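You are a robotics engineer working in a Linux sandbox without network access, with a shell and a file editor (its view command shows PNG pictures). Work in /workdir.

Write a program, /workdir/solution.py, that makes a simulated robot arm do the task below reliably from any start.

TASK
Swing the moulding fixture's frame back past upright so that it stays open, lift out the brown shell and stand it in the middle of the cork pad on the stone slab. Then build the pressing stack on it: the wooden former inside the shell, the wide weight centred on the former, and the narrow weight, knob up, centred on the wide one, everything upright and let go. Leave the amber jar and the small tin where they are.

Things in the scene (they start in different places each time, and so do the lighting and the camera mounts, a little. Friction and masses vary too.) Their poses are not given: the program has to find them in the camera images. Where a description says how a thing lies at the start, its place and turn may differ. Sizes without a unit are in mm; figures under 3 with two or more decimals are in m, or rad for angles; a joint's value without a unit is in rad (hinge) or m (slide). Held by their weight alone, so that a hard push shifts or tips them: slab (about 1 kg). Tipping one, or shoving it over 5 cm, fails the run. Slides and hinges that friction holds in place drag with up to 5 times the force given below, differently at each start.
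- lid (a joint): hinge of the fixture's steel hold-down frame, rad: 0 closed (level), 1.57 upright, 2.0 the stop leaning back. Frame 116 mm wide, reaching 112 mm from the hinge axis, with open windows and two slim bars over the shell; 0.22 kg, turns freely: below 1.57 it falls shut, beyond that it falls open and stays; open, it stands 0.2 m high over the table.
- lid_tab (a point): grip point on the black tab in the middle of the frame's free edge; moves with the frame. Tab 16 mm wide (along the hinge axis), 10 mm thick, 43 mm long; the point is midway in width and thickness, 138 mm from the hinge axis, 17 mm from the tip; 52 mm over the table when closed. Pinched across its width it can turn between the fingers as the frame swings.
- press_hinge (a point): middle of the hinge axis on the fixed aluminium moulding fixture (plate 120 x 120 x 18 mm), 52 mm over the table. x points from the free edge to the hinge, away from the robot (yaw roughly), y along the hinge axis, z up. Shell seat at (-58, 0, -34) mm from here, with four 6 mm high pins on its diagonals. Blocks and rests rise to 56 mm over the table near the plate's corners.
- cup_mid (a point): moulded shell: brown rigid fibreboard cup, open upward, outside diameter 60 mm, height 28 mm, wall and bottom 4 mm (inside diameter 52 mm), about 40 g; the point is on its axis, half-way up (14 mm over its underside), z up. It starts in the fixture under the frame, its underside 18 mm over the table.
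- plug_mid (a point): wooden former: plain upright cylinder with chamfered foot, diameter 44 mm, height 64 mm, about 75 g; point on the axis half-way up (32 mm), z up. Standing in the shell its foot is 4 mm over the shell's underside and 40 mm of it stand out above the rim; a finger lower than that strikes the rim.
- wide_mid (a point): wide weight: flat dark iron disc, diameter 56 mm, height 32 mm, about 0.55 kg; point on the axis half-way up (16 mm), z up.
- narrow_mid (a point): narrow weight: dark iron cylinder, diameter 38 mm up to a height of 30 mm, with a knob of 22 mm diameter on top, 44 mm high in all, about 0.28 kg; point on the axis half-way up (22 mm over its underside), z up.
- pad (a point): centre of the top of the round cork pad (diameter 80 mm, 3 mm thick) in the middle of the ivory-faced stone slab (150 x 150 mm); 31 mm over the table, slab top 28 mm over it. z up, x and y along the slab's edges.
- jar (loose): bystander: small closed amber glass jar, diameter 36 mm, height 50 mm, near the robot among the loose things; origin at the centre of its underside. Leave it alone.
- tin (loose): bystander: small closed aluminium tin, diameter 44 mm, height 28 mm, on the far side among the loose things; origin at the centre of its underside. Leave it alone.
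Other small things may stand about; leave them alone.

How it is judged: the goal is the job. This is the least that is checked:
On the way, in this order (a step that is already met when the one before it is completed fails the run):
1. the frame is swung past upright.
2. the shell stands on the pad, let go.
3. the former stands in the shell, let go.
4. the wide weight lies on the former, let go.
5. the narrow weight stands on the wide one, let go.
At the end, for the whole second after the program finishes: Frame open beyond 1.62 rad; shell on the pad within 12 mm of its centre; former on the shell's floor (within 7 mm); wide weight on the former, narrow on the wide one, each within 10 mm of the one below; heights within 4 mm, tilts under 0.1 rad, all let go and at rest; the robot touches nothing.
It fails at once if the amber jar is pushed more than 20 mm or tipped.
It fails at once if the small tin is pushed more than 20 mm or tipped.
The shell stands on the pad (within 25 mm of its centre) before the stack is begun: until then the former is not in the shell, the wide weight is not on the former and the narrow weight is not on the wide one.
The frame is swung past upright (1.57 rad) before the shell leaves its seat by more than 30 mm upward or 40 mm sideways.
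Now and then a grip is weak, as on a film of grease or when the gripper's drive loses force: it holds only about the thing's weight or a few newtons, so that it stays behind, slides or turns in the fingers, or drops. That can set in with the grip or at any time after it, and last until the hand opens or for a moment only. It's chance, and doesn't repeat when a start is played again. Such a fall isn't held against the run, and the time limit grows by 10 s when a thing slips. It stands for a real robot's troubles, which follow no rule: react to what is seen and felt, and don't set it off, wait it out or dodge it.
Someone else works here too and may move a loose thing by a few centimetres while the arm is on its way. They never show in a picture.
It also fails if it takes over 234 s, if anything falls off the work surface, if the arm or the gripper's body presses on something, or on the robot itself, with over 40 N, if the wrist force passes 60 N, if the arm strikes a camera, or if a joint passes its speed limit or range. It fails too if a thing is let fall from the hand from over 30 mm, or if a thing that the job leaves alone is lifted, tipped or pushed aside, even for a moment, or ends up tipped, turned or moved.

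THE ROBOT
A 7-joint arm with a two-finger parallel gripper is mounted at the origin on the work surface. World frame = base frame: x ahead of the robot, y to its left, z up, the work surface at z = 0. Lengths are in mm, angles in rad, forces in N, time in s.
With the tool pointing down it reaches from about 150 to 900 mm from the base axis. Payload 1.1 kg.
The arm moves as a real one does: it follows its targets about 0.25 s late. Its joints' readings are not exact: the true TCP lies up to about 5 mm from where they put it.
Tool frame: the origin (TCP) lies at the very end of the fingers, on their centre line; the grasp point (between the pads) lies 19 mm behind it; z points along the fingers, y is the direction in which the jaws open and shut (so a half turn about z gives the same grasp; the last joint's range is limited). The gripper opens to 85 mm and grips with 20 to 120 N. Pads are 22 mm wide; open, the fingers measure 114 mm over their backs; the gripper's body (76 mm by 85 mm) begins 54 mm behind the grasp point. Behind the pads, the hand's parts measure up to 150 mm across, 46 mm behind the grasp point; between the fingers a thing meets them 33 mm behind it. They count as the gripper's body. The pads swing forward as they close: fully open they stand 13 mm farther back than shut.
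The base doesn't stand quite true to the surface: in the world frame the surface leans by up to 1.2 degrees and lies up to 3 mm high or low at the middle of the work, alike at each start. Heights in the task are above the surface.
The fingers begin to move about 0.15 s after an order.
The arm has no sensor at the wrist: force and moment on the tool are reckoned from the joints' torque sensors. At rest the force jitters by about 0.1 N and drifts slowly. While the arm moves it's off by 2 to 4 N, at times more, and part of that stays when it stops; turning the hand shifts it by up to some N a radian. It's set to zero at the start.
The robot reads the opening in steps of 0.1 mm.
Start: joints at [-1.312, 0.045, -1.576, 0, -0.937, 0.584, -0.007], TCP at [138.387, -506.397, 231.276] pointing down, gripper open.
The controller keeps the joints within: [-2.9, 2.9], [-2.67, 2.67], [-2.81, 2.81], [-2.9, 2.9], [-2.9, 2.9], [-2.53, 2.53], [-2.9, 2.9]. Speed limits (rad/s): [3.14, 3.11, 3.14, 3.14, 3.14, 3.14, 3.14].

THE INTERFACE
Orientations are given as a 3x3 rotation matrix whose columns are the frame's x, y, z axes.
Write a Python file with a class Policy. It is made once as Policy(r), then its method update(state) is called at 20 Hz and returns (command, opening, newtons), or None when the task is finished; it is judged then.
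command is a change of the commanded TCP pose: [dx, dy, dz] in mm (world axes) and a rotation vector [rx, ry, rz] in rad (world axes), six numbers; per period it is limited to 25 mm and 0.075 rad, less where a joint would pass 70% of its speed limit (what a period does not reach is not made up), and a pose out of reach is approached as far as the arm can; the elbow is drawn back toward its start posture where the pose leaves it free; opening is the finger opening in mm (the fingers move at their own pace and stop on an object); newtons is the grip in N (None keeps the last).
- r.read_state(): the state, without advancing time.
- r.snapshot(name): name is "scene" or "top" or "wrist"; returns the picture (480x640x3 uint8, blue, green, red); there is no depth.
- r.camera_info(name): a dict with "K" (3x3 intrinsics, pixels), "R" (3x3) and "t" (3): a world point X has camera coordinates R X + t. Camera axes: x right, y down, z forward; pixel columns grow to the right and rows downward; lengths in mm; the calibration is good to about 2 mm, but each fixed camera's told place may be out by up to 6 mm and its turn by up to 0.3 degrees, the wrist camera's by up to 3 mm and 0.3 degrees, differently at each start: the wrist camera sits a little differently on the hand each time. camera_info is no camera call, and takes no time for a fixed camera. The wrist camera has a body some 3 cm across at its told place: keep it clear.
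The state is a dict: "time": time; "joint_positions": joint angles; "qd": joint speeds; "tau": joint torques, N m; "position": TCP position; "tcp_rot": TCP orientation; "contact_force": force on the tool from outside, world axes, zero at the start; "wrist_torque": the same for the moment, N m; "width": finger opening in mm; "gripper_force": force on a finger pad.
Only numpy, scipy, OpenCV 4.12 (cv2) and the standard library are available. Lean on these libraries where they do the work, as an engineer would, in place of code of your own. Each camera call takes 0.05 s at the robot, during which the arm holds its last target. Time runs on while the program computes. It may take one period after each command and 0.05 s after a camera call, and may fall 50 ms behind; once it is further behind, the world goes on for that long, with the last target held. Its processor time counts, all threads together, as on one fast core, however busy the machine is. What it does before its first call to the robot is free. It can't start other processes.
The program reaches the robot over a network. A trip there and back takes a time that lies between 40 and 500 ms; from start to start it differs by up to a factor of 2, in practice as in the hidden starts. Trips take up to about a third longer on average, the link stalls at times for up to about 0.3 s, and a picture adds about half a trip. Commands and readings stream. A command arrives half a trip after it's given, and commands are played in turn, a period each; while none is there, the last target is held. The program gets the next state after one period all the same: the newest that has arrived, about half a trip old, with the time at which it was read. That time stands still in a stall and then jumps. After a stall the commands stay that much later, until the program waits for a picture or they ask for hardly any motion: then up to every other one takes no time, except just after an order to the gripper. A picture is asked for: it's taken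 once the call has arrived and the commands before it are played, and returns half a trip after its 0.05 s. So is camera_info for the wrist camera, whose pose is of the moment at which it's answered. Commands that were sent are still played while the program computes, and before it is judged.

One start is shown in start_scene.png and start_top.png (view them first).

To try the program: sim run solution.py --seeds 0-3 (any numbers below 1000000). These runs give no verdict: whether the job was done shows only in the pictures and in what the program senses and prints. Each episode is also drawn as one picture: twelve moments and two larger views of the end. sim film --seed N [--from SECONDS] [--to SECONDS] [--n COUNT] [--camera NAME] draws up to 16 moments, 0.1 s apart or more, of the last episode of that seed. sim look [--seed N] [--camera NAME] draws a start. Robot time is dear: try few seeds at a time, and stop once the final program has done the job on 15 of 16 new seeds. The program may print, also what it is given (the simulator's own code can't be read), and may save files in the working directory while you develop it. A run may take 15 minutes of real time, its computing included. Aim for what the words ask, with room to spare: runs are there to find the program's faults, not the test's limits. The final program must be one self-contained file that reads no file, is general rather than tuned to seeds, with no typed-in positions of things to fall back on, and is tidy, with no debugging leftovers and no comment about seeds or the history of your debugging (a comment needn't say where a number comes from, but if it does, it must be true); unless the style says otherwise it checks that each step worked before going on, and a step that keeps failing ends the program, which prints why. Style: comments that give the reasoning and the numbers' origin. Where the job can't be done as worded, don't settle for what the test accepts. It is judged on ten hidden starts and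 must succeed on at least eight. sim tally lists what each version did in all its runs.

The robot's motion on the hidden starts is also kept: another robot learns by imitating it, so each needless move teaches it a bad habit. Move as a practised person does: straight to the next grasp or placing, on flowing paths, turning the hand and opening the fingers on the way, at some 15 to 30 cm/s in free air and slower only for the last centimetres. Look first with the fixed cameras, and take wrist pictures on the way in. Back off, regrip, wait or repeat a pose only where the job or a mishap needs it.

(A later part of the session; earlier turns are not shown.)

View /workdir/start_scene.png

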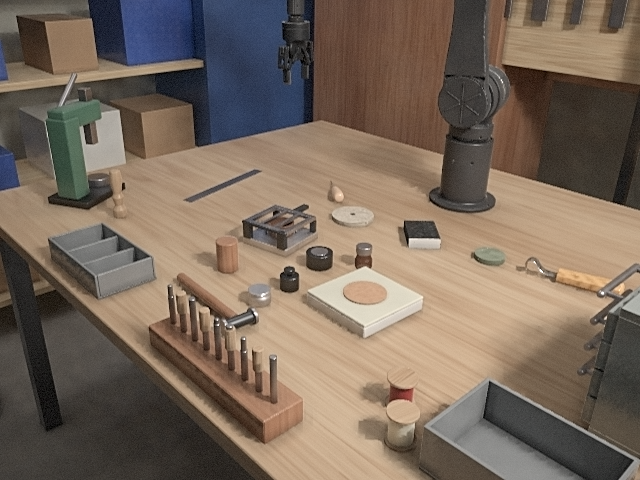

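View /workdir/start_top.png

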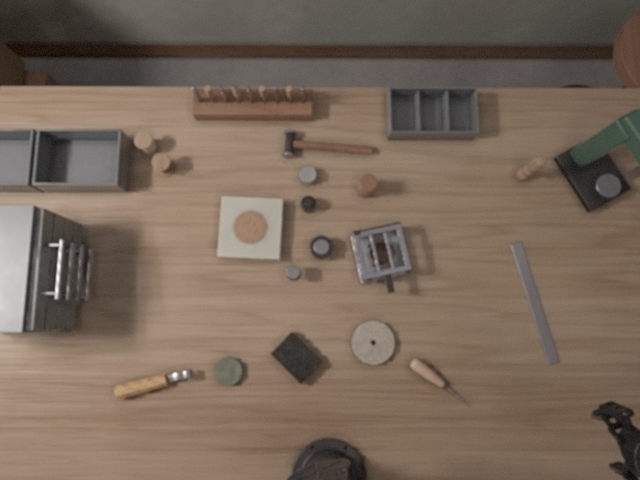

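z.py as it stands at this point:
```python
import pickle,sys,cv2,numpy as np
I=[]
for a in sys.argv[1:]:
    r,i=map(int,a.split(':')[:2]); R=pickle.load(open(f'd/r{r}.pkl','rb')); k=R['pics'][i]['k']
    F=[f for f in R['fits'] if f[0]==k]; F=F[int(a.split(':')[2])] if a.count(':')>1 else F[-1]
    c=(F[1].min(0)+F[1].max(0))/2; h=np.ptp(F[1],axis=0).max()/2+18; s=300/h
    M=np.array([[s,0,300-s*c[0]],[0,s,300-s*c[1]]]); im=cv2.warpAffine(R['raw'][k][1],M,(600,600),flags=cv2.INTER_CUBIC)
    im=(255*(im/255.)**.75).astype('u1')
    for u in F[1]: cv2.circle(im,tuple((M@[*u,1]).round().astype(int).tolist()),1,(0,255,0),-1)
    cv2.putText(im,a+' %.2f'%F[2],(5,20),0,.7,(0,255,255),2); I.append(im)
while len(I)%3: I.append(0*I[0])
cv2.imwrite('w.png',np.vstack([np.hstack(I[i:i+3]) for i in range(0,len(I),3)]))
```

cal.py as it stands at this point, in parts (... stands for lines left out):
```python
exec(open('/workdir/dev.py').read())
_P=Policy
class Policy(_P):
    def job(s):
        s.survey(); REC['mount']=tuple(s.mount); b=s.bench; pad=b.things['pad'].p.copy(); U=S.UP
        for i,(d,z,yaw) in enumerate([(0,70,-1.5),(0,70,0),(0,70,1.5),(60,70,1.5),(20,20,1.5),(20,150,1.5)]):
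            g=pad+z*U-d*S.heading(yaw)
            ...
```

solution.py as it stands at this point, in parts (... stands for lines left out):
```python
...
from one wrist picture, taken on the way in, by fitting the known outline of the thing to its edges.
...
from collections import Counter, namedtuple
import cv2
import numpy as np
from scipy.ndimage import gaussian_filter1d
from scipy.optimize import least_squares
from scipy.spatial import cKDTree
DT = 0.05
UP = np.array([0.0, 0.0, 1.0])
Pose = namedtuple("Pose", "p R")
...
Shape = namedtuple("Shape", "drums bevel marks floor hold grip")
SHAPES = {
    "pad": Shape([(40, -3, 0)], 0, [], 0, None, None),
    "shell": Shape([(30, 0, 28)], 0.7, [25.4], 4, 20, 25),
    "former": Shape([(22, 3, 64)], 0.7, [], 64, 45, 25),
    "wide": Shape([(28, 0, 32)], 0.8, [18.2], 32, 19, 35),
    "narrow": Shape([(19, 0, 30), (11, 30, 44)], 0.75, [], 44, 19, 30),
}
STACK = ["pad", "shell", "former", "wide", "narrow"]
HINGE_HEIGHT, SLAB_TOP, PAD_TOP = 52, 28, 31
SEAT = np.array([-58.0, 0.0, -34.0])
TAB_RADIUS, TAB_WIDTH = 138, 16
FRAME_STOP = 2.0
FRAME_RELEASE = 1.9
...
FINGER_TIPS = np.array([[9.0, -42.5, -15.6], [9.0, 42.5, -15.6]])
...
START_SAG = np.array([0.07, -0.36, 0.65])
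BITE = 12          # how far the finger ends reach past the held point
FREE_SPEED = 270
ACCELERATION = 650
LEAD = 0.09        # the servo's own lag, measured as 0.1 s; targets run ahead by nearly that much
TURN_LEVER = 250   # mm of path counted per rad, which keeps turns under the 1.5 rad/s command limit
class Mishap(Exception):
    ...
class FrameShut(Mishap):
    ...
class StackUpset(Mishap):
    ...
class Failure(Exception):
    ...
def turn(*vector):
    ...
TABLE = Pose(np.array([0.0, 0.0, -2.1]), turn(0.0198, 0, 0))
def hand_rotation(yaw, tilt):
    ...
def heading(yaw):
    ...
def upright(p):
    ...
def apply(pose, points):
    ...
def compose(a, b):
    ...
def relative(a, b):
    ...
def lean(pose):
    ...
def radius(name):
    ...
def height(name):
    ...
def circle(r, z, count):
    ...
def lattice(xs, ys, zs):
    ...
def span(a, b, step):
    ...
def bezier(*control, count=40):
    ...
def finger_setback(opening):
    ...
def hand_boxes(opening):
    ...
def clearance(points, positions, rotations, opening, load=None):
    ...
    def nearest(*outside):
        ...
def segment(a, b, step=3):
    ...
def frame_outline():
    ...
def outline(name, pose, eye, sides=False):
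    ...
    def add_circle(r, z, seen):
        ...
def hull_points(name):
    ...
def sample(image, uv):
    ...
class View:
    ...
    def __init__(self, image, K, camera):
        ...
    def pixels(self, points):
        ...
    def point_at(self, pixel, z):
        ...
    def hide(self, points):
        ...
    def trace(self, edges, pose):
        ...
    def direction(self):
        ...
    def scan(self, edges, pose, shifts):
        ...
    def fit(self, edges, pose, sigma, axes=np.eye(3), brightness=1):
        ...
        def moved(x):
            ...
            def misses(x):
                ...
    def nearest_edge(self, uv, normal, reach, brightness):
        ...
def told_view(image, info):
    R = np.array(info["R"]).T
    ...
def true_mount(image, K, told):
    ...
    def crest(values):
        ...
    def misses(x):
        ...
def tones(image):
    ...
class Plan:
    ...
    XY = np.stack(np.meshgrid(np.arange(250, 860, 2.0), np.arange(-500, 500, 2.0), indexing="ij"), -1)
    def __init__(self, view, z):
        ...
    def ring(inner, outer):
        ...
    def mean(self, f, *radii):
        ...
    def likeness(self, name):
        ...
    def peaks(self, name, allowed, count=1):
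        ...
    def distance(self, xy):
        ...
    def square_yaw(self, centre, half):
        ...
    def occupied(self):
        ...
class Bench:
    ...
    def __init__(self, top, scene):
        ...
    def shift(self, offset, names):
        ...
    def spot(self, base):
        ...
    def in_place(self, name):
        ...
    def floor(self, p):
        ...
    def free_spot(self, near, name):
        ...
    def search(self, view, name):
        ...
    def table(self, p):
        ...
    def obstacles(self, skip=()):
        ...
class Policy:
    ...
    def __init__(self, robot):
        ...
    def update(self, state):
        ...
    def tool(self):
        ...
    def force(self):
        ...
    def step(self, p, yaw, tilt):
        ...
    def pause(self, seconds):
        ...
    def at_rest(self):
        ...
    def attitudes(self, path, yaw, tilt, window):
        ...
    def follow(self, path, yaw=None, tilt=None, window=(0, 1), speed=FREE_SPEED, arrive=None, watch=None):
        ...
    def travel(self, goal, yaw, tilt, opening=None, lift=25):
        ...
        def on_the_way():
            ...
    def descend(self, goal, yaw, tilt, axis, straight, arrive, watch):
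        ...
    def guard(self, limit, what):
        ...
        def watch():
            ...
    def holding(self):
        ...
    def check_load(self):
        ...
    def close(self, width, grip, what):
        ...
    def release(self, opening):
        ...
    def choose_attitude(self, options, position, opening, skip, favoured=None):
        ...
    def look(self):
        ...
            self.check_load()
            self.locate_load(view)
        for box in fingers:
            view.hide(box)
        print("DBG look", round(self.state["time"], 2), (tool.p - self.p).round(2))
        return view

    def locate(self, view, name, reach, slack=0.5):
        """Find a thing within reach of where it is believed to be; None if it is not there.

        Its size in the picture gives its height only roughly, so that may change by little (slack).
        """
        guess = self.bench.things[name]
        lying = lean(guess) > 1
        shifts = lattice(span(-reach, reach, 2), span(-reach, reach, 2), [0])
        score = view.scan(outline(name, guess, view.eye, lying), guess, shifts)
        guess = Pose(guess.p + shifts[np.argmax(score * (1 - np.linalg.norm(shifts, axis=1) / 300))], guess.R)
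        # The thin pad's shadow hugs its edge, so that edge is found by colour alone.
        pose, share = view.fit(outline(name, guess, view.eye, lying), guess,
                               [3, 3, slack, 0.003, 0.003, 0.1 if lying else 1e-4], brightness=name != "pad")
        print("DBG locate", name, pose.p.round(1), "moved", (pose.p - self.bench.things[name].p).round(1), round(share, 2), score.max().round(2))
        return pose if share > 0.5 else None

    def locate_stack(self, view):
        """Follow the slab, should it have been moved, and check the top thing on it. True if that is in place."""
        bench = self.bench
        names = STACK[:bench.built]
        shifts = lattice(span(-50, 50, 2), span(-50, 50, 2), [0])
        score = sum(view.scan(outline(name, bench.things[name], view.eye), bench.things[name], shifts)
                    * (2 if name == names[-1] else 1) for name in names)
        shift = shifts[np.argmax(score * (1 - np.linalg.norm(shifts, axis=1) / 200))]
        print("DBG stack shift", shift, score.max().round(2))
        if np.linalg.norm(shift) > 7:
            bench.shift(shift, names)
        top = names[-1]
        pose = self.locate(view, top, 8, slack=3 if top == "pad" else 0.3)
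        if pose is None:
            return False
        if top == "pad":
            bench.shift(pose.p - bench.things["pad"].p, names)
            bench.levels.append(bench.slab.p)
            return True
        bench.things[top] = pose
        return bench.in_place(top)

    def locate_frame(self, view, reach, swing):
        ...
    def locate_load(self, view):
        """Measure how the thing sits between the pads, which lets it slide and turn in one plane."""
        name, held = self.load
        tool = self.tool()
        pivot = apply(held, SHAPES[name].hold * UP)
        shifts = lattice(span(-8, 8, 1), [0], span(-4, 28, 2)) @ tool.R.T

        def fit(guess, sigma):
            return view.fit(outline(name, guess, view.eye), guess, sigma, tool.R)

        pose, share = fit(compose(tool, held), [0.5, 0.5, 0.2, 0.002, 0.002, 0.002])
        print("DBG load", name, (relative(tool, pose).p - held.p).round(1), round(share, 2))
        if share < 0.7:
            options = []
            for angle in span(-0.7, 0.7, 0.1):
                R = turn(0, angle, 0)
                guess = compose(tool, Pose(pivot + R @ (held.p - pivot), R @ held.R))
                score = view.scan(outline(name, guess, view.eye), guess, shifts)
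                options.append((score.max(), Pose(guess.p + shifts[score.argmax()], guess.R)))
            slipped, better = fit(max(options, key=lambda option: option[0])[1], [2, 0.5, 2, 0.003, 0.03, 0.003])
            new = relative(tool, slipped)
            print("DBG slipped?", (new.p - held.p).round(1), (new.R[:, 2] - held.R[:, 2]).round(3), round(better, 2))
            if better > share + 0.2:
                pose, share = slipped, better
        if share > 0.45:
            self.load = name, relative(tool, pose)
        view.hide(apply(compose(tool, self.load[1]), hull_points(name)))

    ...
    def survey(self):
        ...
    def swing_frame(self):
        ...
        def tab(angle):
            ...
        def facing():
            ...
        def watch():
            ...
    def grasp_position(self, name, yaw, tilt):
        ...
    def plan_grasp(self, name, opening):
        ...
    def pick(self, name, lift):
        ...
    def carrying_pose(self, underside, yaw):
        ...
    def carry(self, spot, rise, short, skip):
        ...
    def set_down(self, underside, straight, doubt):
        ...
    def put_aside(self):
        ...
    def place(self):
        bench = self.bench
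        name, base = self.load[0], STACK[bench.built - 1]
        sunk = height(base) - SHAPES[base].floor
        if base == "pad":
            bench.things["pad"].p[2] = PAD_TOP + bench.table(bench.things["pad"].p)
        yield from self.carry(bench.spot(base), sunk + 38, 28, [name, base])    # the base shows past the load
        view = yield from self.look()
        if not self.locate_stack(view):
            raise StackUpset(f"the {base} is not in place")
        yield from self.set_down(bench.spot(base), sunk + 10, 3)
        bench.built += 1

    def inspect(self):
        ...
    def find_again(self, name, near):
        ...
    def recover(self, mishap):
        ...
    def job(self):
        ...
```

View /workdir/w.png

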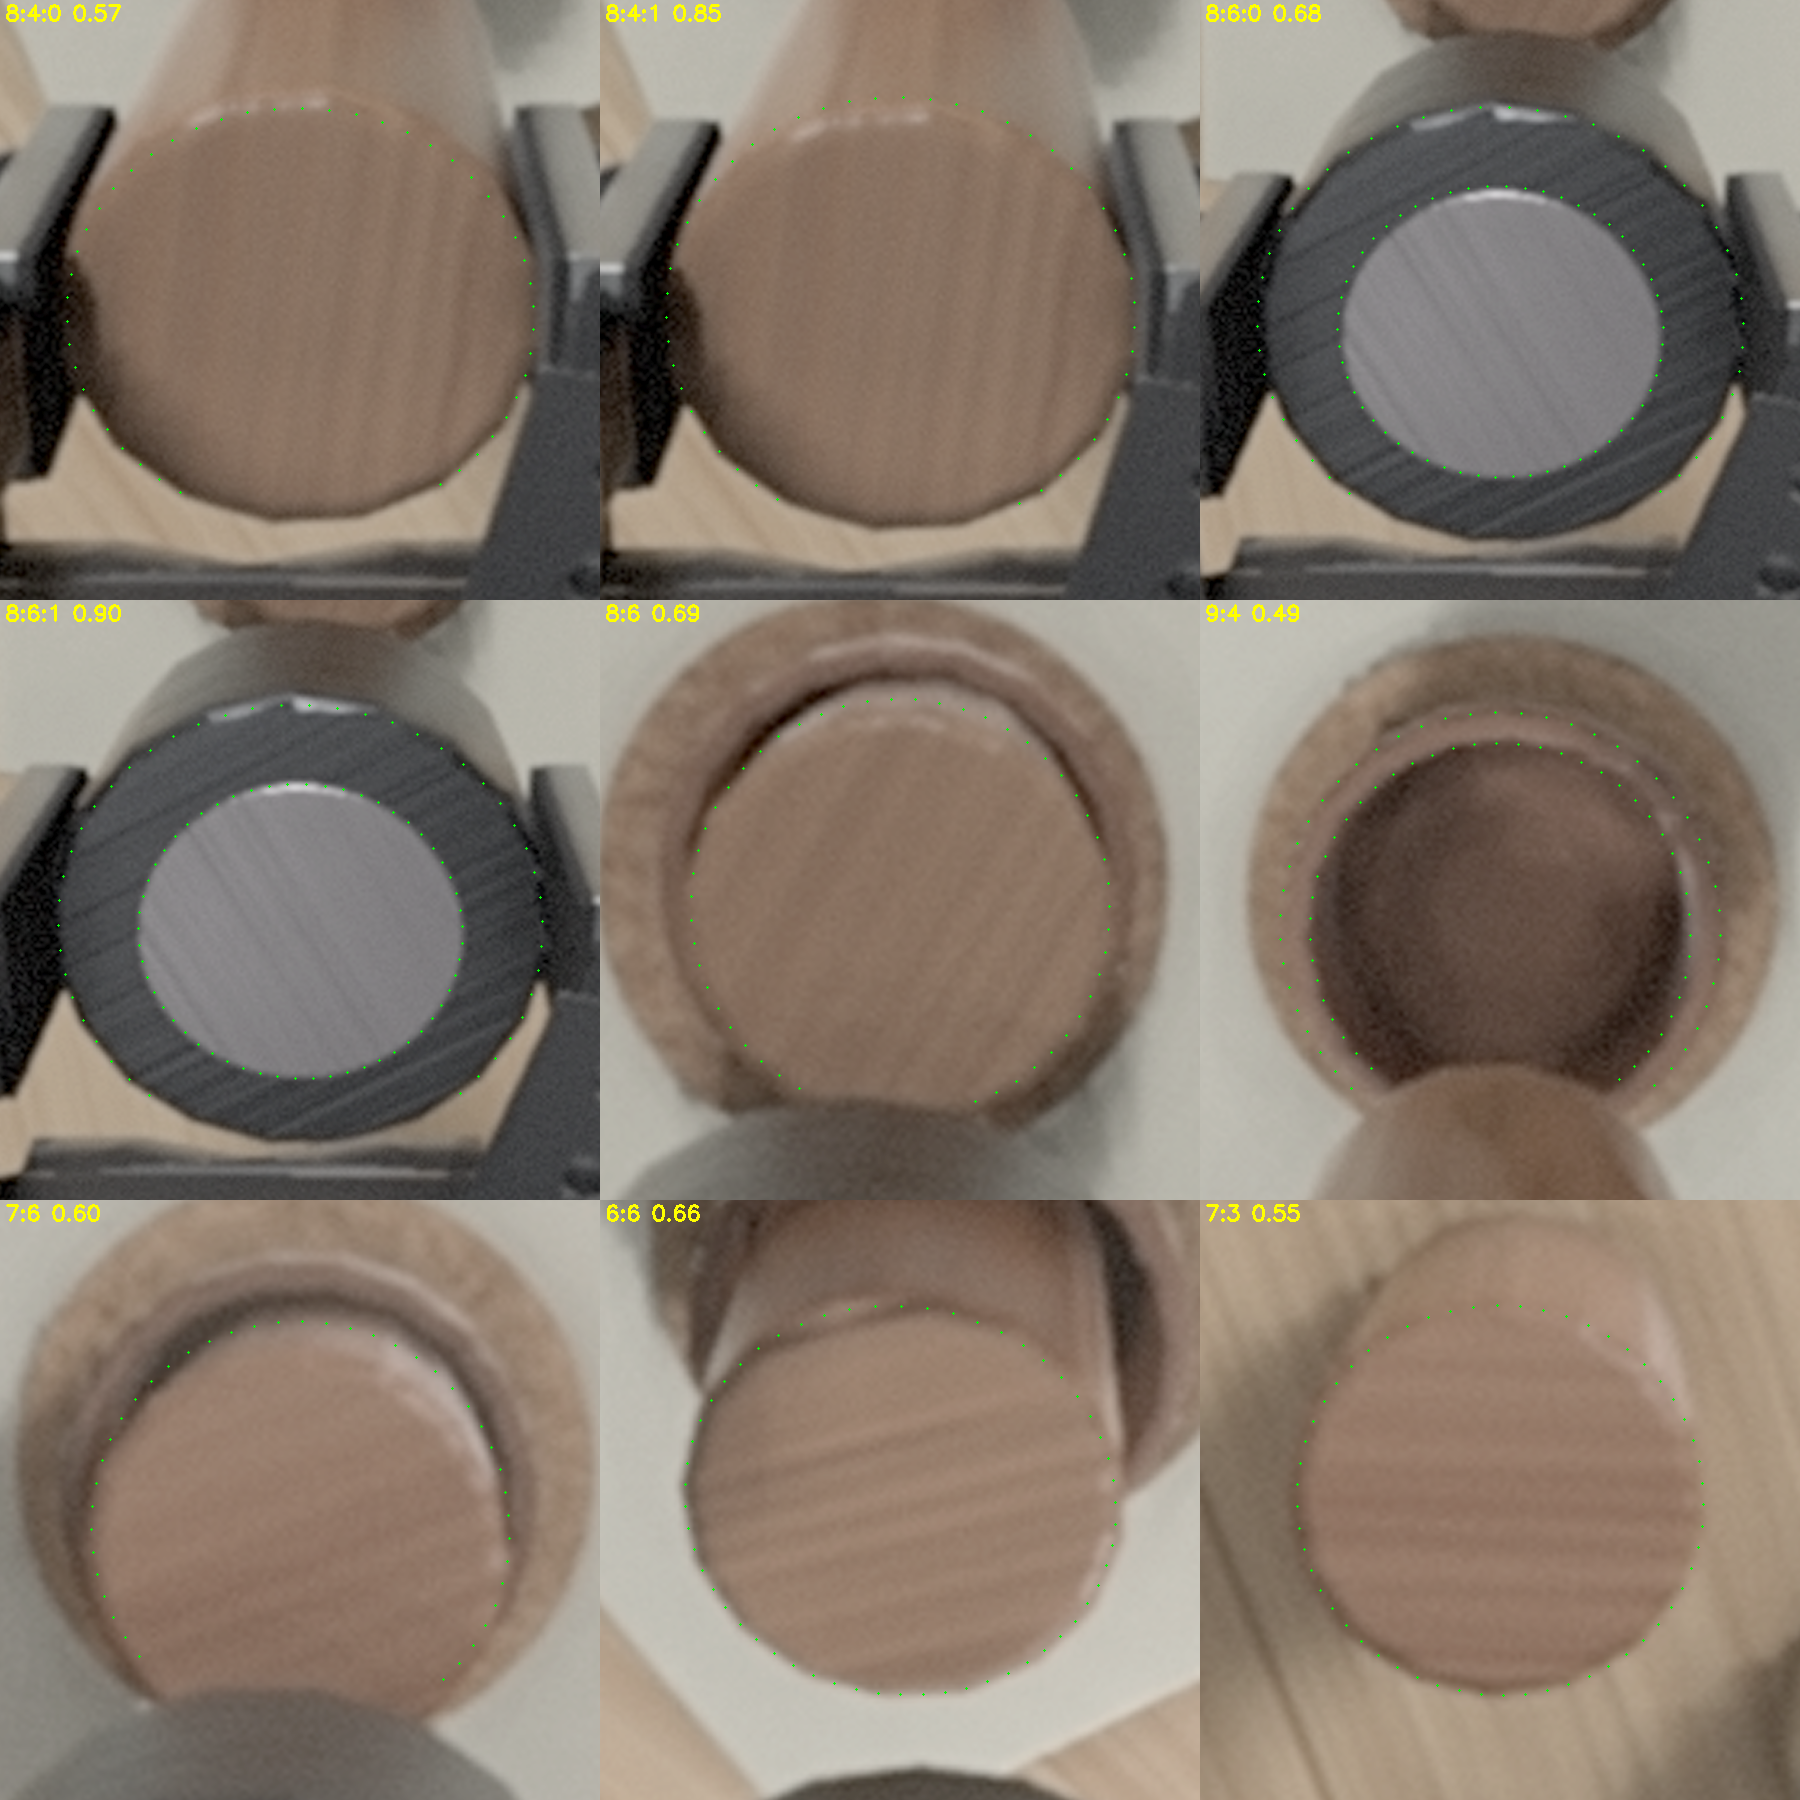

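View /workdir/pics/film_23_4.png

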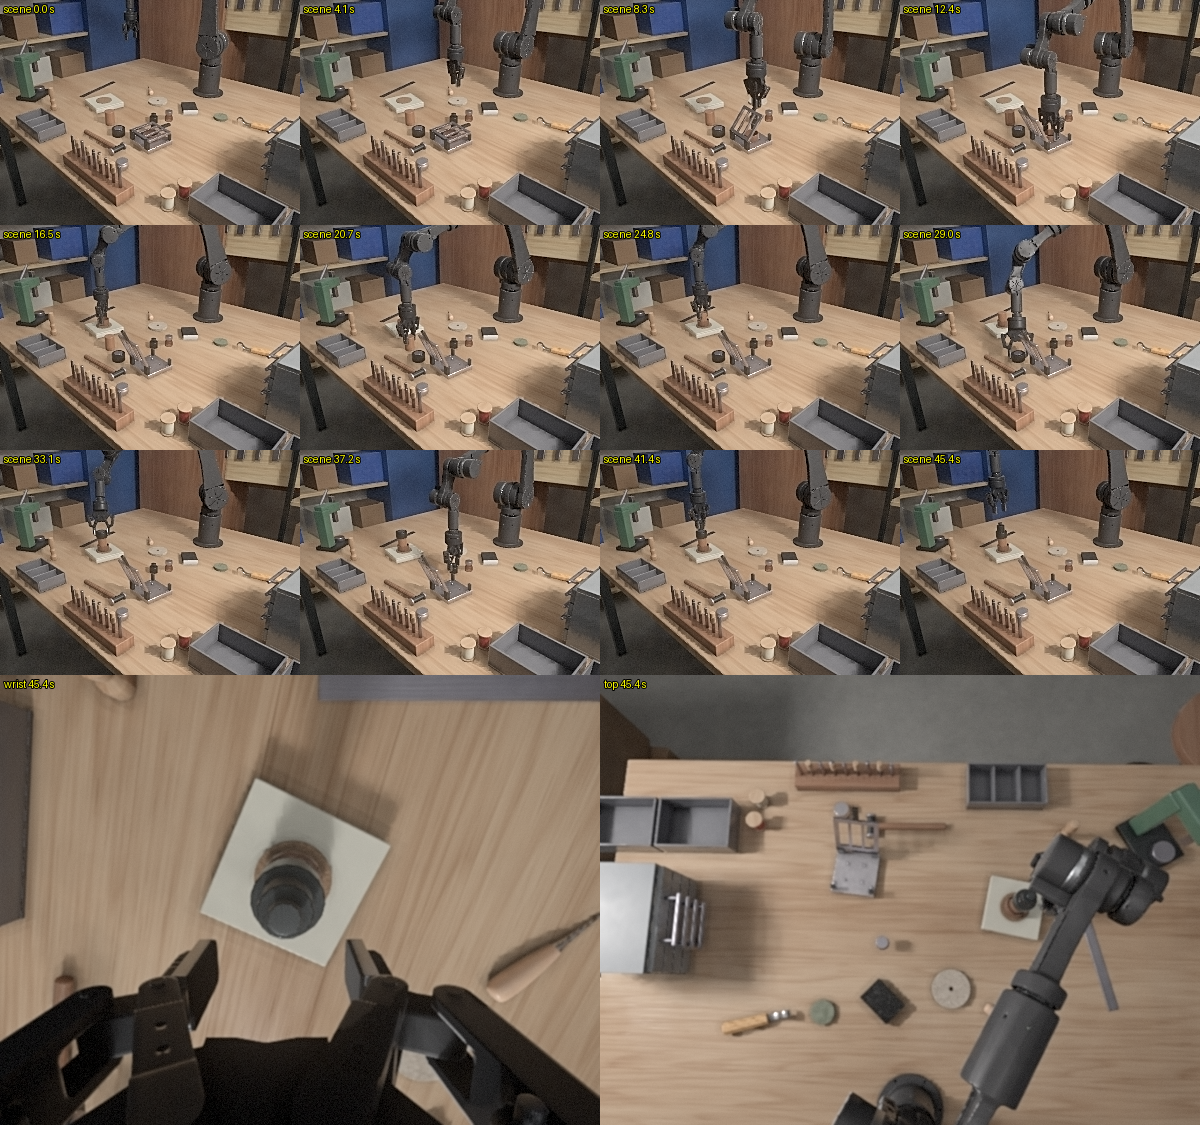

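```bash
cd /workdir; cat > ev.py <<'E'
from solution import *
import solution as S, pickle,sys,io,contextlib
np.set_printoptions(precision=2,suppress=True,linewidth=200)
rows={}
rng=np.random.default_rng(0); neg={}
for r in map(int,sys.argv[1:]):
    R=pickle.load(open(f'd/r{r}.pkl','rb'))
    for P in R['pics']:
        v=View(R['raw'][P['k']][1],P['K'],Pose(*P['cam'])); tool=Pose(*P['tool'])
        if P['load']:
            v.hide(apply(tool, lattice([-30, 11], [-75, 75], [-73, -80])))
            n=P['load'][0]; g=compose(tool,Pose(*P['load'][1]))
            a,sa=v.fit(outline(n,g,v.eye,True),g,[.5,.5,.2,.002,.002,.002],tool.R)
            b,sb=v.fit(outline(n,g,v.eye,True),g,[2,.5,2,.003,.03,.003],tool.R)
            rows.setdefault(n,[]).append(f"{r} {tool.R.T@(a.p-g.p)} {sa:.2f} free {tool.R.T@(b.p-g.p)} tilt {(tool.R.T@(b.R-g.R))[0,2]:.3f} {sb:.2f}")
        else:
            v.open=P['open']
            for n in STACK[1:]:
                q=Pose(*P['things'][n])
                near=np.linalg.norm((q.p-tool.p)[:2])<60 and q.p[2]<25
                g=q if near else upright([*tool.p[:2]+rng.normal(0,10,2),0])
                if not near and any(np.linalg.norm((Pose(*t).p-g.p)[:2])<90 for t in P['things'].values()): g=upright(g.p+110*tool.R[:,0]*[1,1,0])
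                for sides in ([False,True] if n=='former' else [False]):
                    sh=lattice(span(-50,50,2),span(-50,50,2),[0]); sc=v.scan(outline(n,g,v.eye,sides),g,sh); h=Pose(g.p+sh[sc.argmax()],g.R)
                    p,s=v.fit(outline(n,h,v.eye,sides),h,[3,3,.5,.003,.003,1e-4])
                    neg.setdefault((n,sides,bool(near)),[]).append((round(s,2),round(float(sc.max()),2))+((tuple((tool.R.T@(p.p-q.p))[:2].round(1).tolist()),) if near else ()))
for n in rows: print(n,*rows[n],sep='\n  ')
for k in sorted(neg): print(k,sorted(neg[k],reverse=True)[:8])
E
python3 ev.py 6 7 8 9
```

```text
shell
  6 [-0.06  0.04 -0.07] 0.56 free [-2.02 -0.18  0.84] tilt 0.055 0.71
  7 [-0.1  -0.04  0.26] 0.59 free [-2.09 -0.17  2.18] tilt 0.039 0.64
  8 [-0.18  0.08  0.57] 0.67 free [-1.94 -0.26  2.55] tilt 0.031 0.73
  9 [-0.06 -0.03 -0.03] 0.60 free [-2.37 -0.24  1.62] tilt 0.053 0.78
former
  6 [ 0.35 -0.14 -0.06] 0.76 free [ 1.25 -0.03  0.14] tilt -0.019 0.85
  7 [-0.14  0.39  0.01] 0.71 free [-0.23  0.52 -0.26] tilt 0.008 0.72
  8 [-0.03 -0.07  0.04] 0.74 free [ 0.17 -0.05  0.16] tilt -0.005 0.75
  9 [-0.23 -0.09  0.05] 0.77 free [-1.77 -0.14  0.31] tilt 0.027 0.83
  9 [-0.62  0.08  0.34] 0.72 free [-2.53 -0.14  1.34] tilt 0.028 0.78
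wide
  6 [-0.35 -0.09  0.21] 0.76 free [-0.97 -0.19  0.82] tilt 0.017 0.81
  7 [-0.81  0.09  0.92] 0.83 free [-1.48 -0.11  2.06] tilt -0.002 0.85
  8 [ 0.08  0.05 -0.06] 0.76 free [ 1.46  0.02 -0.75] tilt -0.040 0.84
  9 [-0.3  -0.    0.27] 0.83 free [-0.81 -0.06  0.6 ] tilt 0.015 0.80
narrow
  6 [-0.32  0.04  0.22] 0.64 free [-1.92 -0.29  2.42] tilt 0.006 0.70
  7 [-0.21  0.02  0.34] 0.65 free [-2.47 -0.24  1.96] tilt 0.034 0.74
  8 [-0.11  0.06  0.12] 0.58 free [-2.14 -0.13  1.92] tilt 0.023 0.67
  9 [-0.15 -0.02  0.23] 0.69 free [-2.15 -0.23  1.55] tilt 0.031 0.79
('former', False, False) [(0.5, 0.42), (0.5, 0.33), (0.48, 0.39), (0.43, 0.25), (0.43, 0.25), (0.39, 0.3), (0.36, 0.35), (0.34, 0.33)]
('former', False, True) [(0.68, 0.44, (-1.0, -0.8)), (0.62, 0.54, (-0.1, -4.6)), (0.61, 0.5, (1.1, -5.4)), (0.61, 0.39, (0.7, -4.2)), (0.55, 0.42, (8.0, 1.7))]
('former', True, False) [(0.55, 0.32), (0.48, 0.43), (0.48, 0.39), (0.48, 0.34), (0.38, 0.35), (0.36, 0.37), (0.34, 0.36), (0.32, 0.27)]
('former', True, True) [(0.72, 0.43, (-1.9, -0.9)), (0.68, 0.45, (-0.7, -4.7)), (0.64, 0.42, (7.9, 1.6)), (0.58, 0.4, (1.4, -5.0)), (0.56, 0.38, (0.5, -3.5))]
('narrow', False, False) [(0.9, 0.52), (0.36, 0.2), (0.36, 0.12), (0.33, 0.13), (0.3, 0.27), (0.26, 0.16), (0.24, 0.1), (0.23, 0.23)]
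('narrow', False, True) [(0.74, 0.54, (-3.2, 15.8)), (0.72, 0.49, (4.9, -1.8)), (0.71, 0.58, (-3.0, -4.0)), (0.71, 0.54, (-5.0, -3.9))]
('shell', False, False) [(0.42, 0.37), (0.41, 0.36), (0.36, 0.38), (0.35, 0.39), (0.32, 0.21), (0.29, 0.22), (0.29, 0.11), (0.28, 0.12)]
('shell', False, True) [(0.96, 0.61, (0.4, -1.1)), (0.88, 0.73, (0.1, -0.3)), (0.84, 0.71, (-0.8, -0.1)), (0.82, 0.69, (-1.0, -0.6))]
('wide', False, False) [(0.63, 0.43), (0.41, 0.3), (0.33, 0.28), (0.32, 0.13), (0.3, 0.33), (0.27, 0.25), (0.27, 0.23), (0.25, 0.22)]
('wide', False, True) [(0.96, 0.76, (0.4, -3.0)), (0.86, 0.66, (3.5, -2.8)), (0.85, 0.71, (0.3, -3.0)), (0.8, 0.76, (-1.8, -3.8))]
```

```bash
cd /workdir; python3 - <<'E'
s=open('solution.py').read()
def rep(a,b):
    global s
    assert s.count(a)==1,(s.count(a),a)
    s=s.replace(a,b)
rep("reach, slack=0.5)","reach, slack=0.2)")
rep('slack=3 if top == "pad" else 0.3','slack=2 if top == "pad" else 0.2')
rep("        return pose if share > 0.5 else None\n","        near = np.linalg.norm(pose.p - self.bench.things[name].p) < 10\n        return pose if share > (0.4 if near else 0.5) else None\n")
rep("return view.fit(outline(name, guess, view.eye), guess, sigma, tool.R)","return view.fit(outline(name, guess, view.eye, sides=True), guess, sigma, tool.R)")
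rep("score = view.scan(outline(name, guess, view.eye), guess, shifts)\n                options","score = view.scan(outline(name, guess, view.eye, sides=True), guess, shifts)\n                options")
rep("if share < 0.7:","if share < 0.6:")
rep("[18.2]","[18.1]")
rep('''        bench.things[top] = pose
''','''        # Where the hand let it go and where it is seen are about equally sure, if they agree.
        if np.linalg.norm(shift) <= 7 and np.linalg.norm(pose.p - bench.things[top].p) < 4:
            pose = upright((pose.p + bench.things[top].p) / 2)
        bench.things[top] = pose
''')
rep("sunk + 38, 28, [name, base])    # the base shows past the load","sunk + 42, 44, [name, base])    # from here the base shows past the load")
open('solution.py','w').write(s)
E
cat > drop.py <<'E'
# development only: lets go on purpose, to exercise the recovery
exec(open('/workdir/dev.py').read())
_P=Policy
PLAN=eval(open('/workdir/plan.txt').read())
class Policy(_P):
    n=None; k=0; todo=None
    def update(s,st):
        out=super().update(st)
        if out is None: return None
        if s.todo is None: s.todo=dict(PLAN)
        name=s.load[0] if s.load else ('tab' if s.opening==0 and st['width']<17 and st['gripper_force']>5 else None)
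        s.k=s.k+1 if name==s.n else 0; s.n=name
        if name in s.todo and s.k>=s.todo[name]:
            if s.k>=s.todo[name]+6: print('INJECTED',name,st['time']); del s.todo[name]
            return out[0],st['width']+6 if s.k<=s.todo[name]+2 else st['width']+6,out[2]
        return out
E
echo "{'tab':14,'shell':24,'former':16,'wide':18,'narrow':16}" > plan.txt; sim run drop.py --seeds 5-6 | grep -v -E "DBG (look|travel|mount|closed|attitude)"
```

```text
seed 5: stopped at 7.18 s: the program stopped with an error, or used up its computing time (7.18 s, 0.35 s of it while the program computed)
  peaks (forces smoothed over 0.04 s; joint_speed as a share of its limit): {'wrist_N': 10.14, 'joint_speed': 0.16}
  printed:
    Traceback (most recent call last):
      File "/workdir/drop.py", line 15, in update
        return out[0],st['width']+6 if s.k<=s.todo[name]+2 else st['width']+6,out[2]
                                            ~~~~~~^^^^^^
    KeyError: 'tab'
    DBG frame [ 654.5 -291.2   51.2] [ 6.3 -5.7 -0.8] 0.81
    INJECTED tab 7.1
seed 6: stopped at 8.31 s: the program stopped with an error, or used up its computing time (8.31 s, 0.28 s of it while the program computed)
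  peaks (forces smoothed over 0.04 s; joint_speed as a share of its limit): {'wrist_N': 15.47, 'joint_speed': 0.21}
  printed:
    Traceback (most recent call last):
      File "/workdir/drop.py", line 15, in update
        return out[0],st['width']+6 if s.k<=s.todo[name]+2 else st['width']+6,out[2]
                                            ~~~~~~^^^^^^
    KeyError: 'tab'
    DBG frame [582.9 132.7  51.9] [ 7.2  2.1 -0.1] 0.96
    INJECTED tab 8.2
seed 5 drawn, picture: /workdir/pics/film_25_5.png
seed 6 drawn, picture: /workdir/pics/film_25_6.png
2 run
```

```bash
cd /workdir; sed -i "s/return out\[0\],st\['width'\]+6 if.*/return out[0],(22 if name=='tab' else 2*S.radius(name)+5),out[2]/" drop.py; sim run drop.py --seeds 5-6 | grep -v -E "DBG (look|travel|mount|closed|attitude)"
```

```text
seed 5: stopped at 34.06 s: the force at the wrist passed 60 N (34.06 s, 1.65 s of it while the program computed)
  peaks (forces smoothed over 0.04 s; joint_speed as a share of its limit): {'wrist_N': 61.14, 'joint_speed': 0.57}
  printed:
    DBG frame [ 654.4 -291.2   51.3] [ 6.3 -5.7 -0.7] 0.82
    INJECTED tab 7.1
    7.6 s: the tab slipped out of the fingers
    DBG frame [ 654.  -291.3   51.4] [-0.4 -0.1  0.1] 0.96
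    DBG locate shell [ 597.7 -303.6   17.1] moved [-0.3  1.1  0.3] 0.86 0.69
    INJECTED shell 18.3083
    18.8 s: the shell slipped out of the fingers
    DBG search shell 0.76 0.44 [630. -67.  -4.] [0.02 0.01 1.  ]
    DBG search shell 0.72 0.41 [ 739. -159.   29.] [-0.78 -0.63 -0.  ]
    DBG search shell 0.71 0.4 [ 730. -154.   -1.] [ 0.   -0.01  1.  ]
    DBG search shell 0.66 0.35 [ 717. -177.   29.] [0.78 0.63 0.01]
    DBG search shell 0.66 0.37 [ 731. -149.   30.] [ 0.45 -0.89 -0.02]
    DBG search shell 0.82 0.6 [633. -62.  29.] [-1.    0.01 -0.04]
    DBG search shell 0.82 0.42 [633. -65.  -2.] [0.01 0.   1.  ]
    DBG search shell 0.62 0.37 [811.  19.  30.] [-0.99 -0.13  0.01]
    DBG search shell 0.59 0.38 [621. -78.  29.] [-0.86  0.51  0.01]
    DBG search shell 0.55 0.33 [618. -83.  29.] [-0.88  0.47  0.  ]
    DBG locate shell [615.6 -84.5  29.5] moved [-17.4 -22.7   0. ] 0.24 0.16
    26.4 s: the shell is not where it was
    DBG search shell 0.72 0.38 [628. -67.   4.] [-0.02 -0.    1.  ]
    DBG search shell 0.51 0.32 [589. -82.  29.] [ 0.98 -0.17 -0.01]
    DBG search shell 0.5 0.27 [610. -87.  -1.] [ 0. -0.  1.]
    DBG search shell 0.5 0.29 [624. -70.  30.] [-0.84  0.54 -0.01]
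    DBG search shell 0.5 0.29 [601. -56.  29.] [ 0.85 -0.53  0.01]
    DBG search shell 1.0 0.63 [ 775. -392.   30.] [-0.97 -0.22  0.01]
    DBG search shell 0.93 0.57 [ 774. -379.   29.] [-0.9  -0.44  0.  ]
    DBG search shell 0.91 0.55 [ 749. -390.   29.] [0.9  0.43 0.  ]
    DBG search shell 0.86 0.43 [632. -65.  -1.] [0.   0.01 1.  ]
    DBG search shell 0.8 0.64 [ 180. -534.   29.] [ 0.78 -0.63 -0.  ]
seed 6: ran (92.62 s, 5.04 s of it while the program computed)
  peaks (forces smoothed over 0.04 s; joint_speed as a share of its limit): {'wrist_N': 23.6, 'joint_speed': 0.49}
  printed:
    DBG frame [582.9 132.6  51.9] [ 7.1  2.1 -0.1] 0.96
    INJECTED tab 8.2
    8.7 s: the tab slipped out of the fingers
    DBG frame [581.7 132.2  51.8] [-1.2 -0.4 -0.1] 0.97
    DBG locate shell [524.4 140.2  17.5] moved [-0.1  0.8  0.3] 0.64 0.72
    INJECTED shell 19.7833
    20.4 s: the shell slipped out of the fingers
    DBG search shell 1.44 0.77 [551. -92.   2.] [-0.01 -0.02  1.  ]
    DBG search shell 0.75 0.45 [ 552. -110.   30.] [ 0.26  0.96 -0.03]
    DBG search shell 0.75 0.43 [ 558. -109.   31.] [-0.01  1.   -0.02]
    DBG search shell 0.71 0.4 [ 550. -110.   30.] [ 0.38  0.92 -0.04]
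    DBG search shell 0.69 0.45 [ 561. -107.   29.] [-0.83 -0.56  0.02]
    DBG locate shell [549.9 -91.7   0. ] moved [-1.4  0.3  0.2] 0.62 0.62
    DBG load shell [-1.2 -0.4 -0.1] 0.63
    DBG stack shift [-4. -4.  0.] 1.36
    DBG locate pad [ 556.9 -253.2   31.1] moved [-4.6 -2.8  0.2] 1.0 0.68
    DBG touched shell True 3.9 [ 0.42 -0.43 -0.18]
    DBG locate former [622.8 -30.9  -0.1] moved [-4.8  1.4  0. ] 0.73 0.43
    36.0 s: the former slipped out of the fingers
    DBG search former 1.08 0.66 [619. -32.   1.] [-0.    0.01  1.  ]
    DBG search former 0.69 0.52 [596. -43.  21.] [0.78 0.62 0.  ]
    DBG search former 0.64 0.46 [649.  -1.  21.] [-0.78 -0.62 -0.  ]
    DBG search former 0.61 0.45 [596. -42.  22.] [0.81 0.59 0.02]
    DBG search former 0.53 0.32 [751.  29.   0.] [ 0.   -0.01  1.  ]
    DBG locate former [617.8 -32.7  -0.1] moved [-0.9 -0.7 -0. ] 0.79 0.47
    INJECTED former 43.4833
    44.7 s: the former slipped out of the fingers
    DBG search former 1.48 0.79 [ 556. -252.   31.] [ 0.01 -0.01  1.  ]
    DBG search former 1.47 0.79 [ 556. -252.   31.] [ 0.01 -0.01  1.  ]
    DBG search former 1.42 0.79 [ 556. -252.   31.] [ 0.01 -0.01  1.  ]
    DBG search former 1.42 0.79 [ 556. -252.   31.] [ 0.01 -0.01  1.  ]
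    DBG search former 1.06 0.68 [566. -96.  22.] [-0.16 -0.99 -0.01]
    DBG locate wide [428.6 -53.3   0. ] moved [-2.9 -1.   0.1] 0.84 0.66
    INJECTED wide 52.2917
    53.2 s: the wide slipped out of the fingers
    DBG search wide 1.47 0.79 [ 553. -251.   90.] [ 0.02 -0.01  1.  ]
    DBG search wide 1.41 0.79 [ 553. -251.   90.] [ 0.02 -0.01  1.  ]
    DBG search wide 1.38 0.79 [ 553. -251.   90.] [ 0.02 -0.01  1.  ]
    DBG search wide 1.33 0.89 [ 504. -122.    1.] [-0.01  0.02  1.  ]
    DBG search wide 1.08 0.81 [697.  26.  28.] [ 0.82 -0.57 -0.  ]
    DBG locate narrow [703.3  17.8  -0.1] moved [ 1.8 -1.8  0. ] 0.75 0.57
    INJECTED narrow 61.275
    61.8 s: the narrow slipped out of the fingers
    DBG search narrow 1.3 0.73 [ 644. -100.    2.] [-0.    0.03  1.  ]
    DBG search narrow 0.87 0.53 [ 570. -219.  124.] [-0.   -0.03  1.  ]
    DBG search narrow 0.85 0.51 [ 570. -219.  124.] [-0.   -0.03  1.  ]
    DBG search narrow 0.84 0.56 [324.  51.  19.] [ 0.65  0.76 -0.01]
    DBG search narrow 0.82 0.52 [ 552. -231.  141.] [ 0.93 -0.35  0.03]
    DBG locate narrow [642.7 -98.8   0. ] moved [-0.8  1.4  0.1] 0.75 0.58
    DBG load narrow [ 0.4 -0.   0.1] 0.62
    DBG stack shift [ 0. -8.  0.] 2.58
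    DBG locate wide [ 553.5 -259.    90. ] moved [ 0.1  0.1 -0.2] 0.78 0.71
    DBG touched narrow True 0.2 [-0.05 -0.28 -2.08]
    DBG stack shift [2. 8. 0.] 1.21
    DBG locate narrow [ 547.6 -249.6  122. ] moved [-8.   1.4 -0. ] 0.16 0.13
    74.6 s: the narrow weight is not in place
    DBG search narrow 0.89 0.55 [ 521. -114.   18.] [-0.86 -0.51 -0.02]
    DBG search narrow 0.88 0.56 [ 521. -114.   19.] [-0.9  -0.44 -0.02]
    DBG search narrow 0.81 0.62 [ 545. -142.   18.] [ 0.99 -0.13 -0.01]
    DBG search narrow 0.76 0.45 [ 482. -133.   21.] [0.92 0.4  0.01]
    DBG search narrow 0.68 0.47 [ 588. -147.   18.] [-0.98  0.19  0.  ]
    DBG locate narrow [ 502.4 -115.    18. ] moved [-18.3  -0.6  -0.1] 0.25 0.26
    79.6 s: the narrow is not where it was
    DBG search narrow 0.83 0.5 [ 506. -123.    2.] [0.   0.02 1.  ]
    DBG search narrow 0.81 0.52 [336.  92.  20.] [-0.95 -0.32 -0.02]
    DBG search narrow 0.77 0.5 [ 506. -123.    2.] [0.01 0.02 1.  ]
    DBG search narrow 0.77 0.47 [ 516. -117.   17.] [-0.86 -0.52  0.  ]
    DBG search narrow 0.74 0.49 [294.  77.  19.] [ 0.96  0.3  -0.  ]
    DBG search narrow 0.76 0.55 [ 928. -319.   -0.] [-0.01  0.01  1.  ]
    DBG search narrow 0.68 0.51 [ 937. -326.   20.] [ 0.35 -0.94 -0.01]
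    DBG search narrow 0.62 0.45 [ 932. -248.   19.] [ 0.36 -0.93  0.01]
    DBG search narrow 0.62 0.45 [ 935. -305.   20.] [-0.05 -1.   -0.  ]
    DBG search narrow 0.59 0.4 [ 930. -302.   19.] [ 0.3  -0.95  0.01]
    DBG search narrow 0.85 0.53 [54. -2. 20.] [ 0.96  0.28 -0.05]
    DBG search narrow 0.81 0.54 [  6. -57.  19.] [-0.52 -0.85 -0.03]
    DBG search narrow 0.8 0.53 [52.  1. 18.] [0.99 0.16 0.06]
    DBG search narrow 0.73 0.48 [-25. -89.  18.] [0.62 0.79 0.  ]
    DBG search narrow 0.71 0.5 [53. -2. 19.] [1.   0.05 0.02]
    Stopped: the narrow cannot be found
    rec 10 cpu>0.1: [0.27, 0.12, 0.14, 0.49, 0.52, 0.57, 0.57, 0.59, 0.48, 0.43, 0.49, 0.65]
seed 5 drawn, picture: /workdir/pics/film_27_5.png
seed 6 drawn, picture: /workdir/pics/film_27_6.png
2 run
```

```bash
cd /workdir; python3 - <<'E'
import pickle,cv2,numpy as np
R=pickle.load(open('d/r10.pkl','rb'))
I=[R['raw'][p['k']][1].copy() for p in R['pics']]
for i,im in enumerate(I): cv2.putText(im,str(i),(5,25),0,.8,(0,255,255),2)
I=[I[i] for i in (3,7,9,11,13,15,16,17,18)]
cv2.imwrite('w.png',np.vstack([np.hstack(I[i:i+3]) for i in range(0,9,3)]))
E
sim film --seed 5 --from 17.5 --to 34 --n 12 --camera wrist
```

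View /workdir/w.png

View /workdir/pics/film_27_5.png

```text
picture: /workdir/pics/part_0_5.png
```

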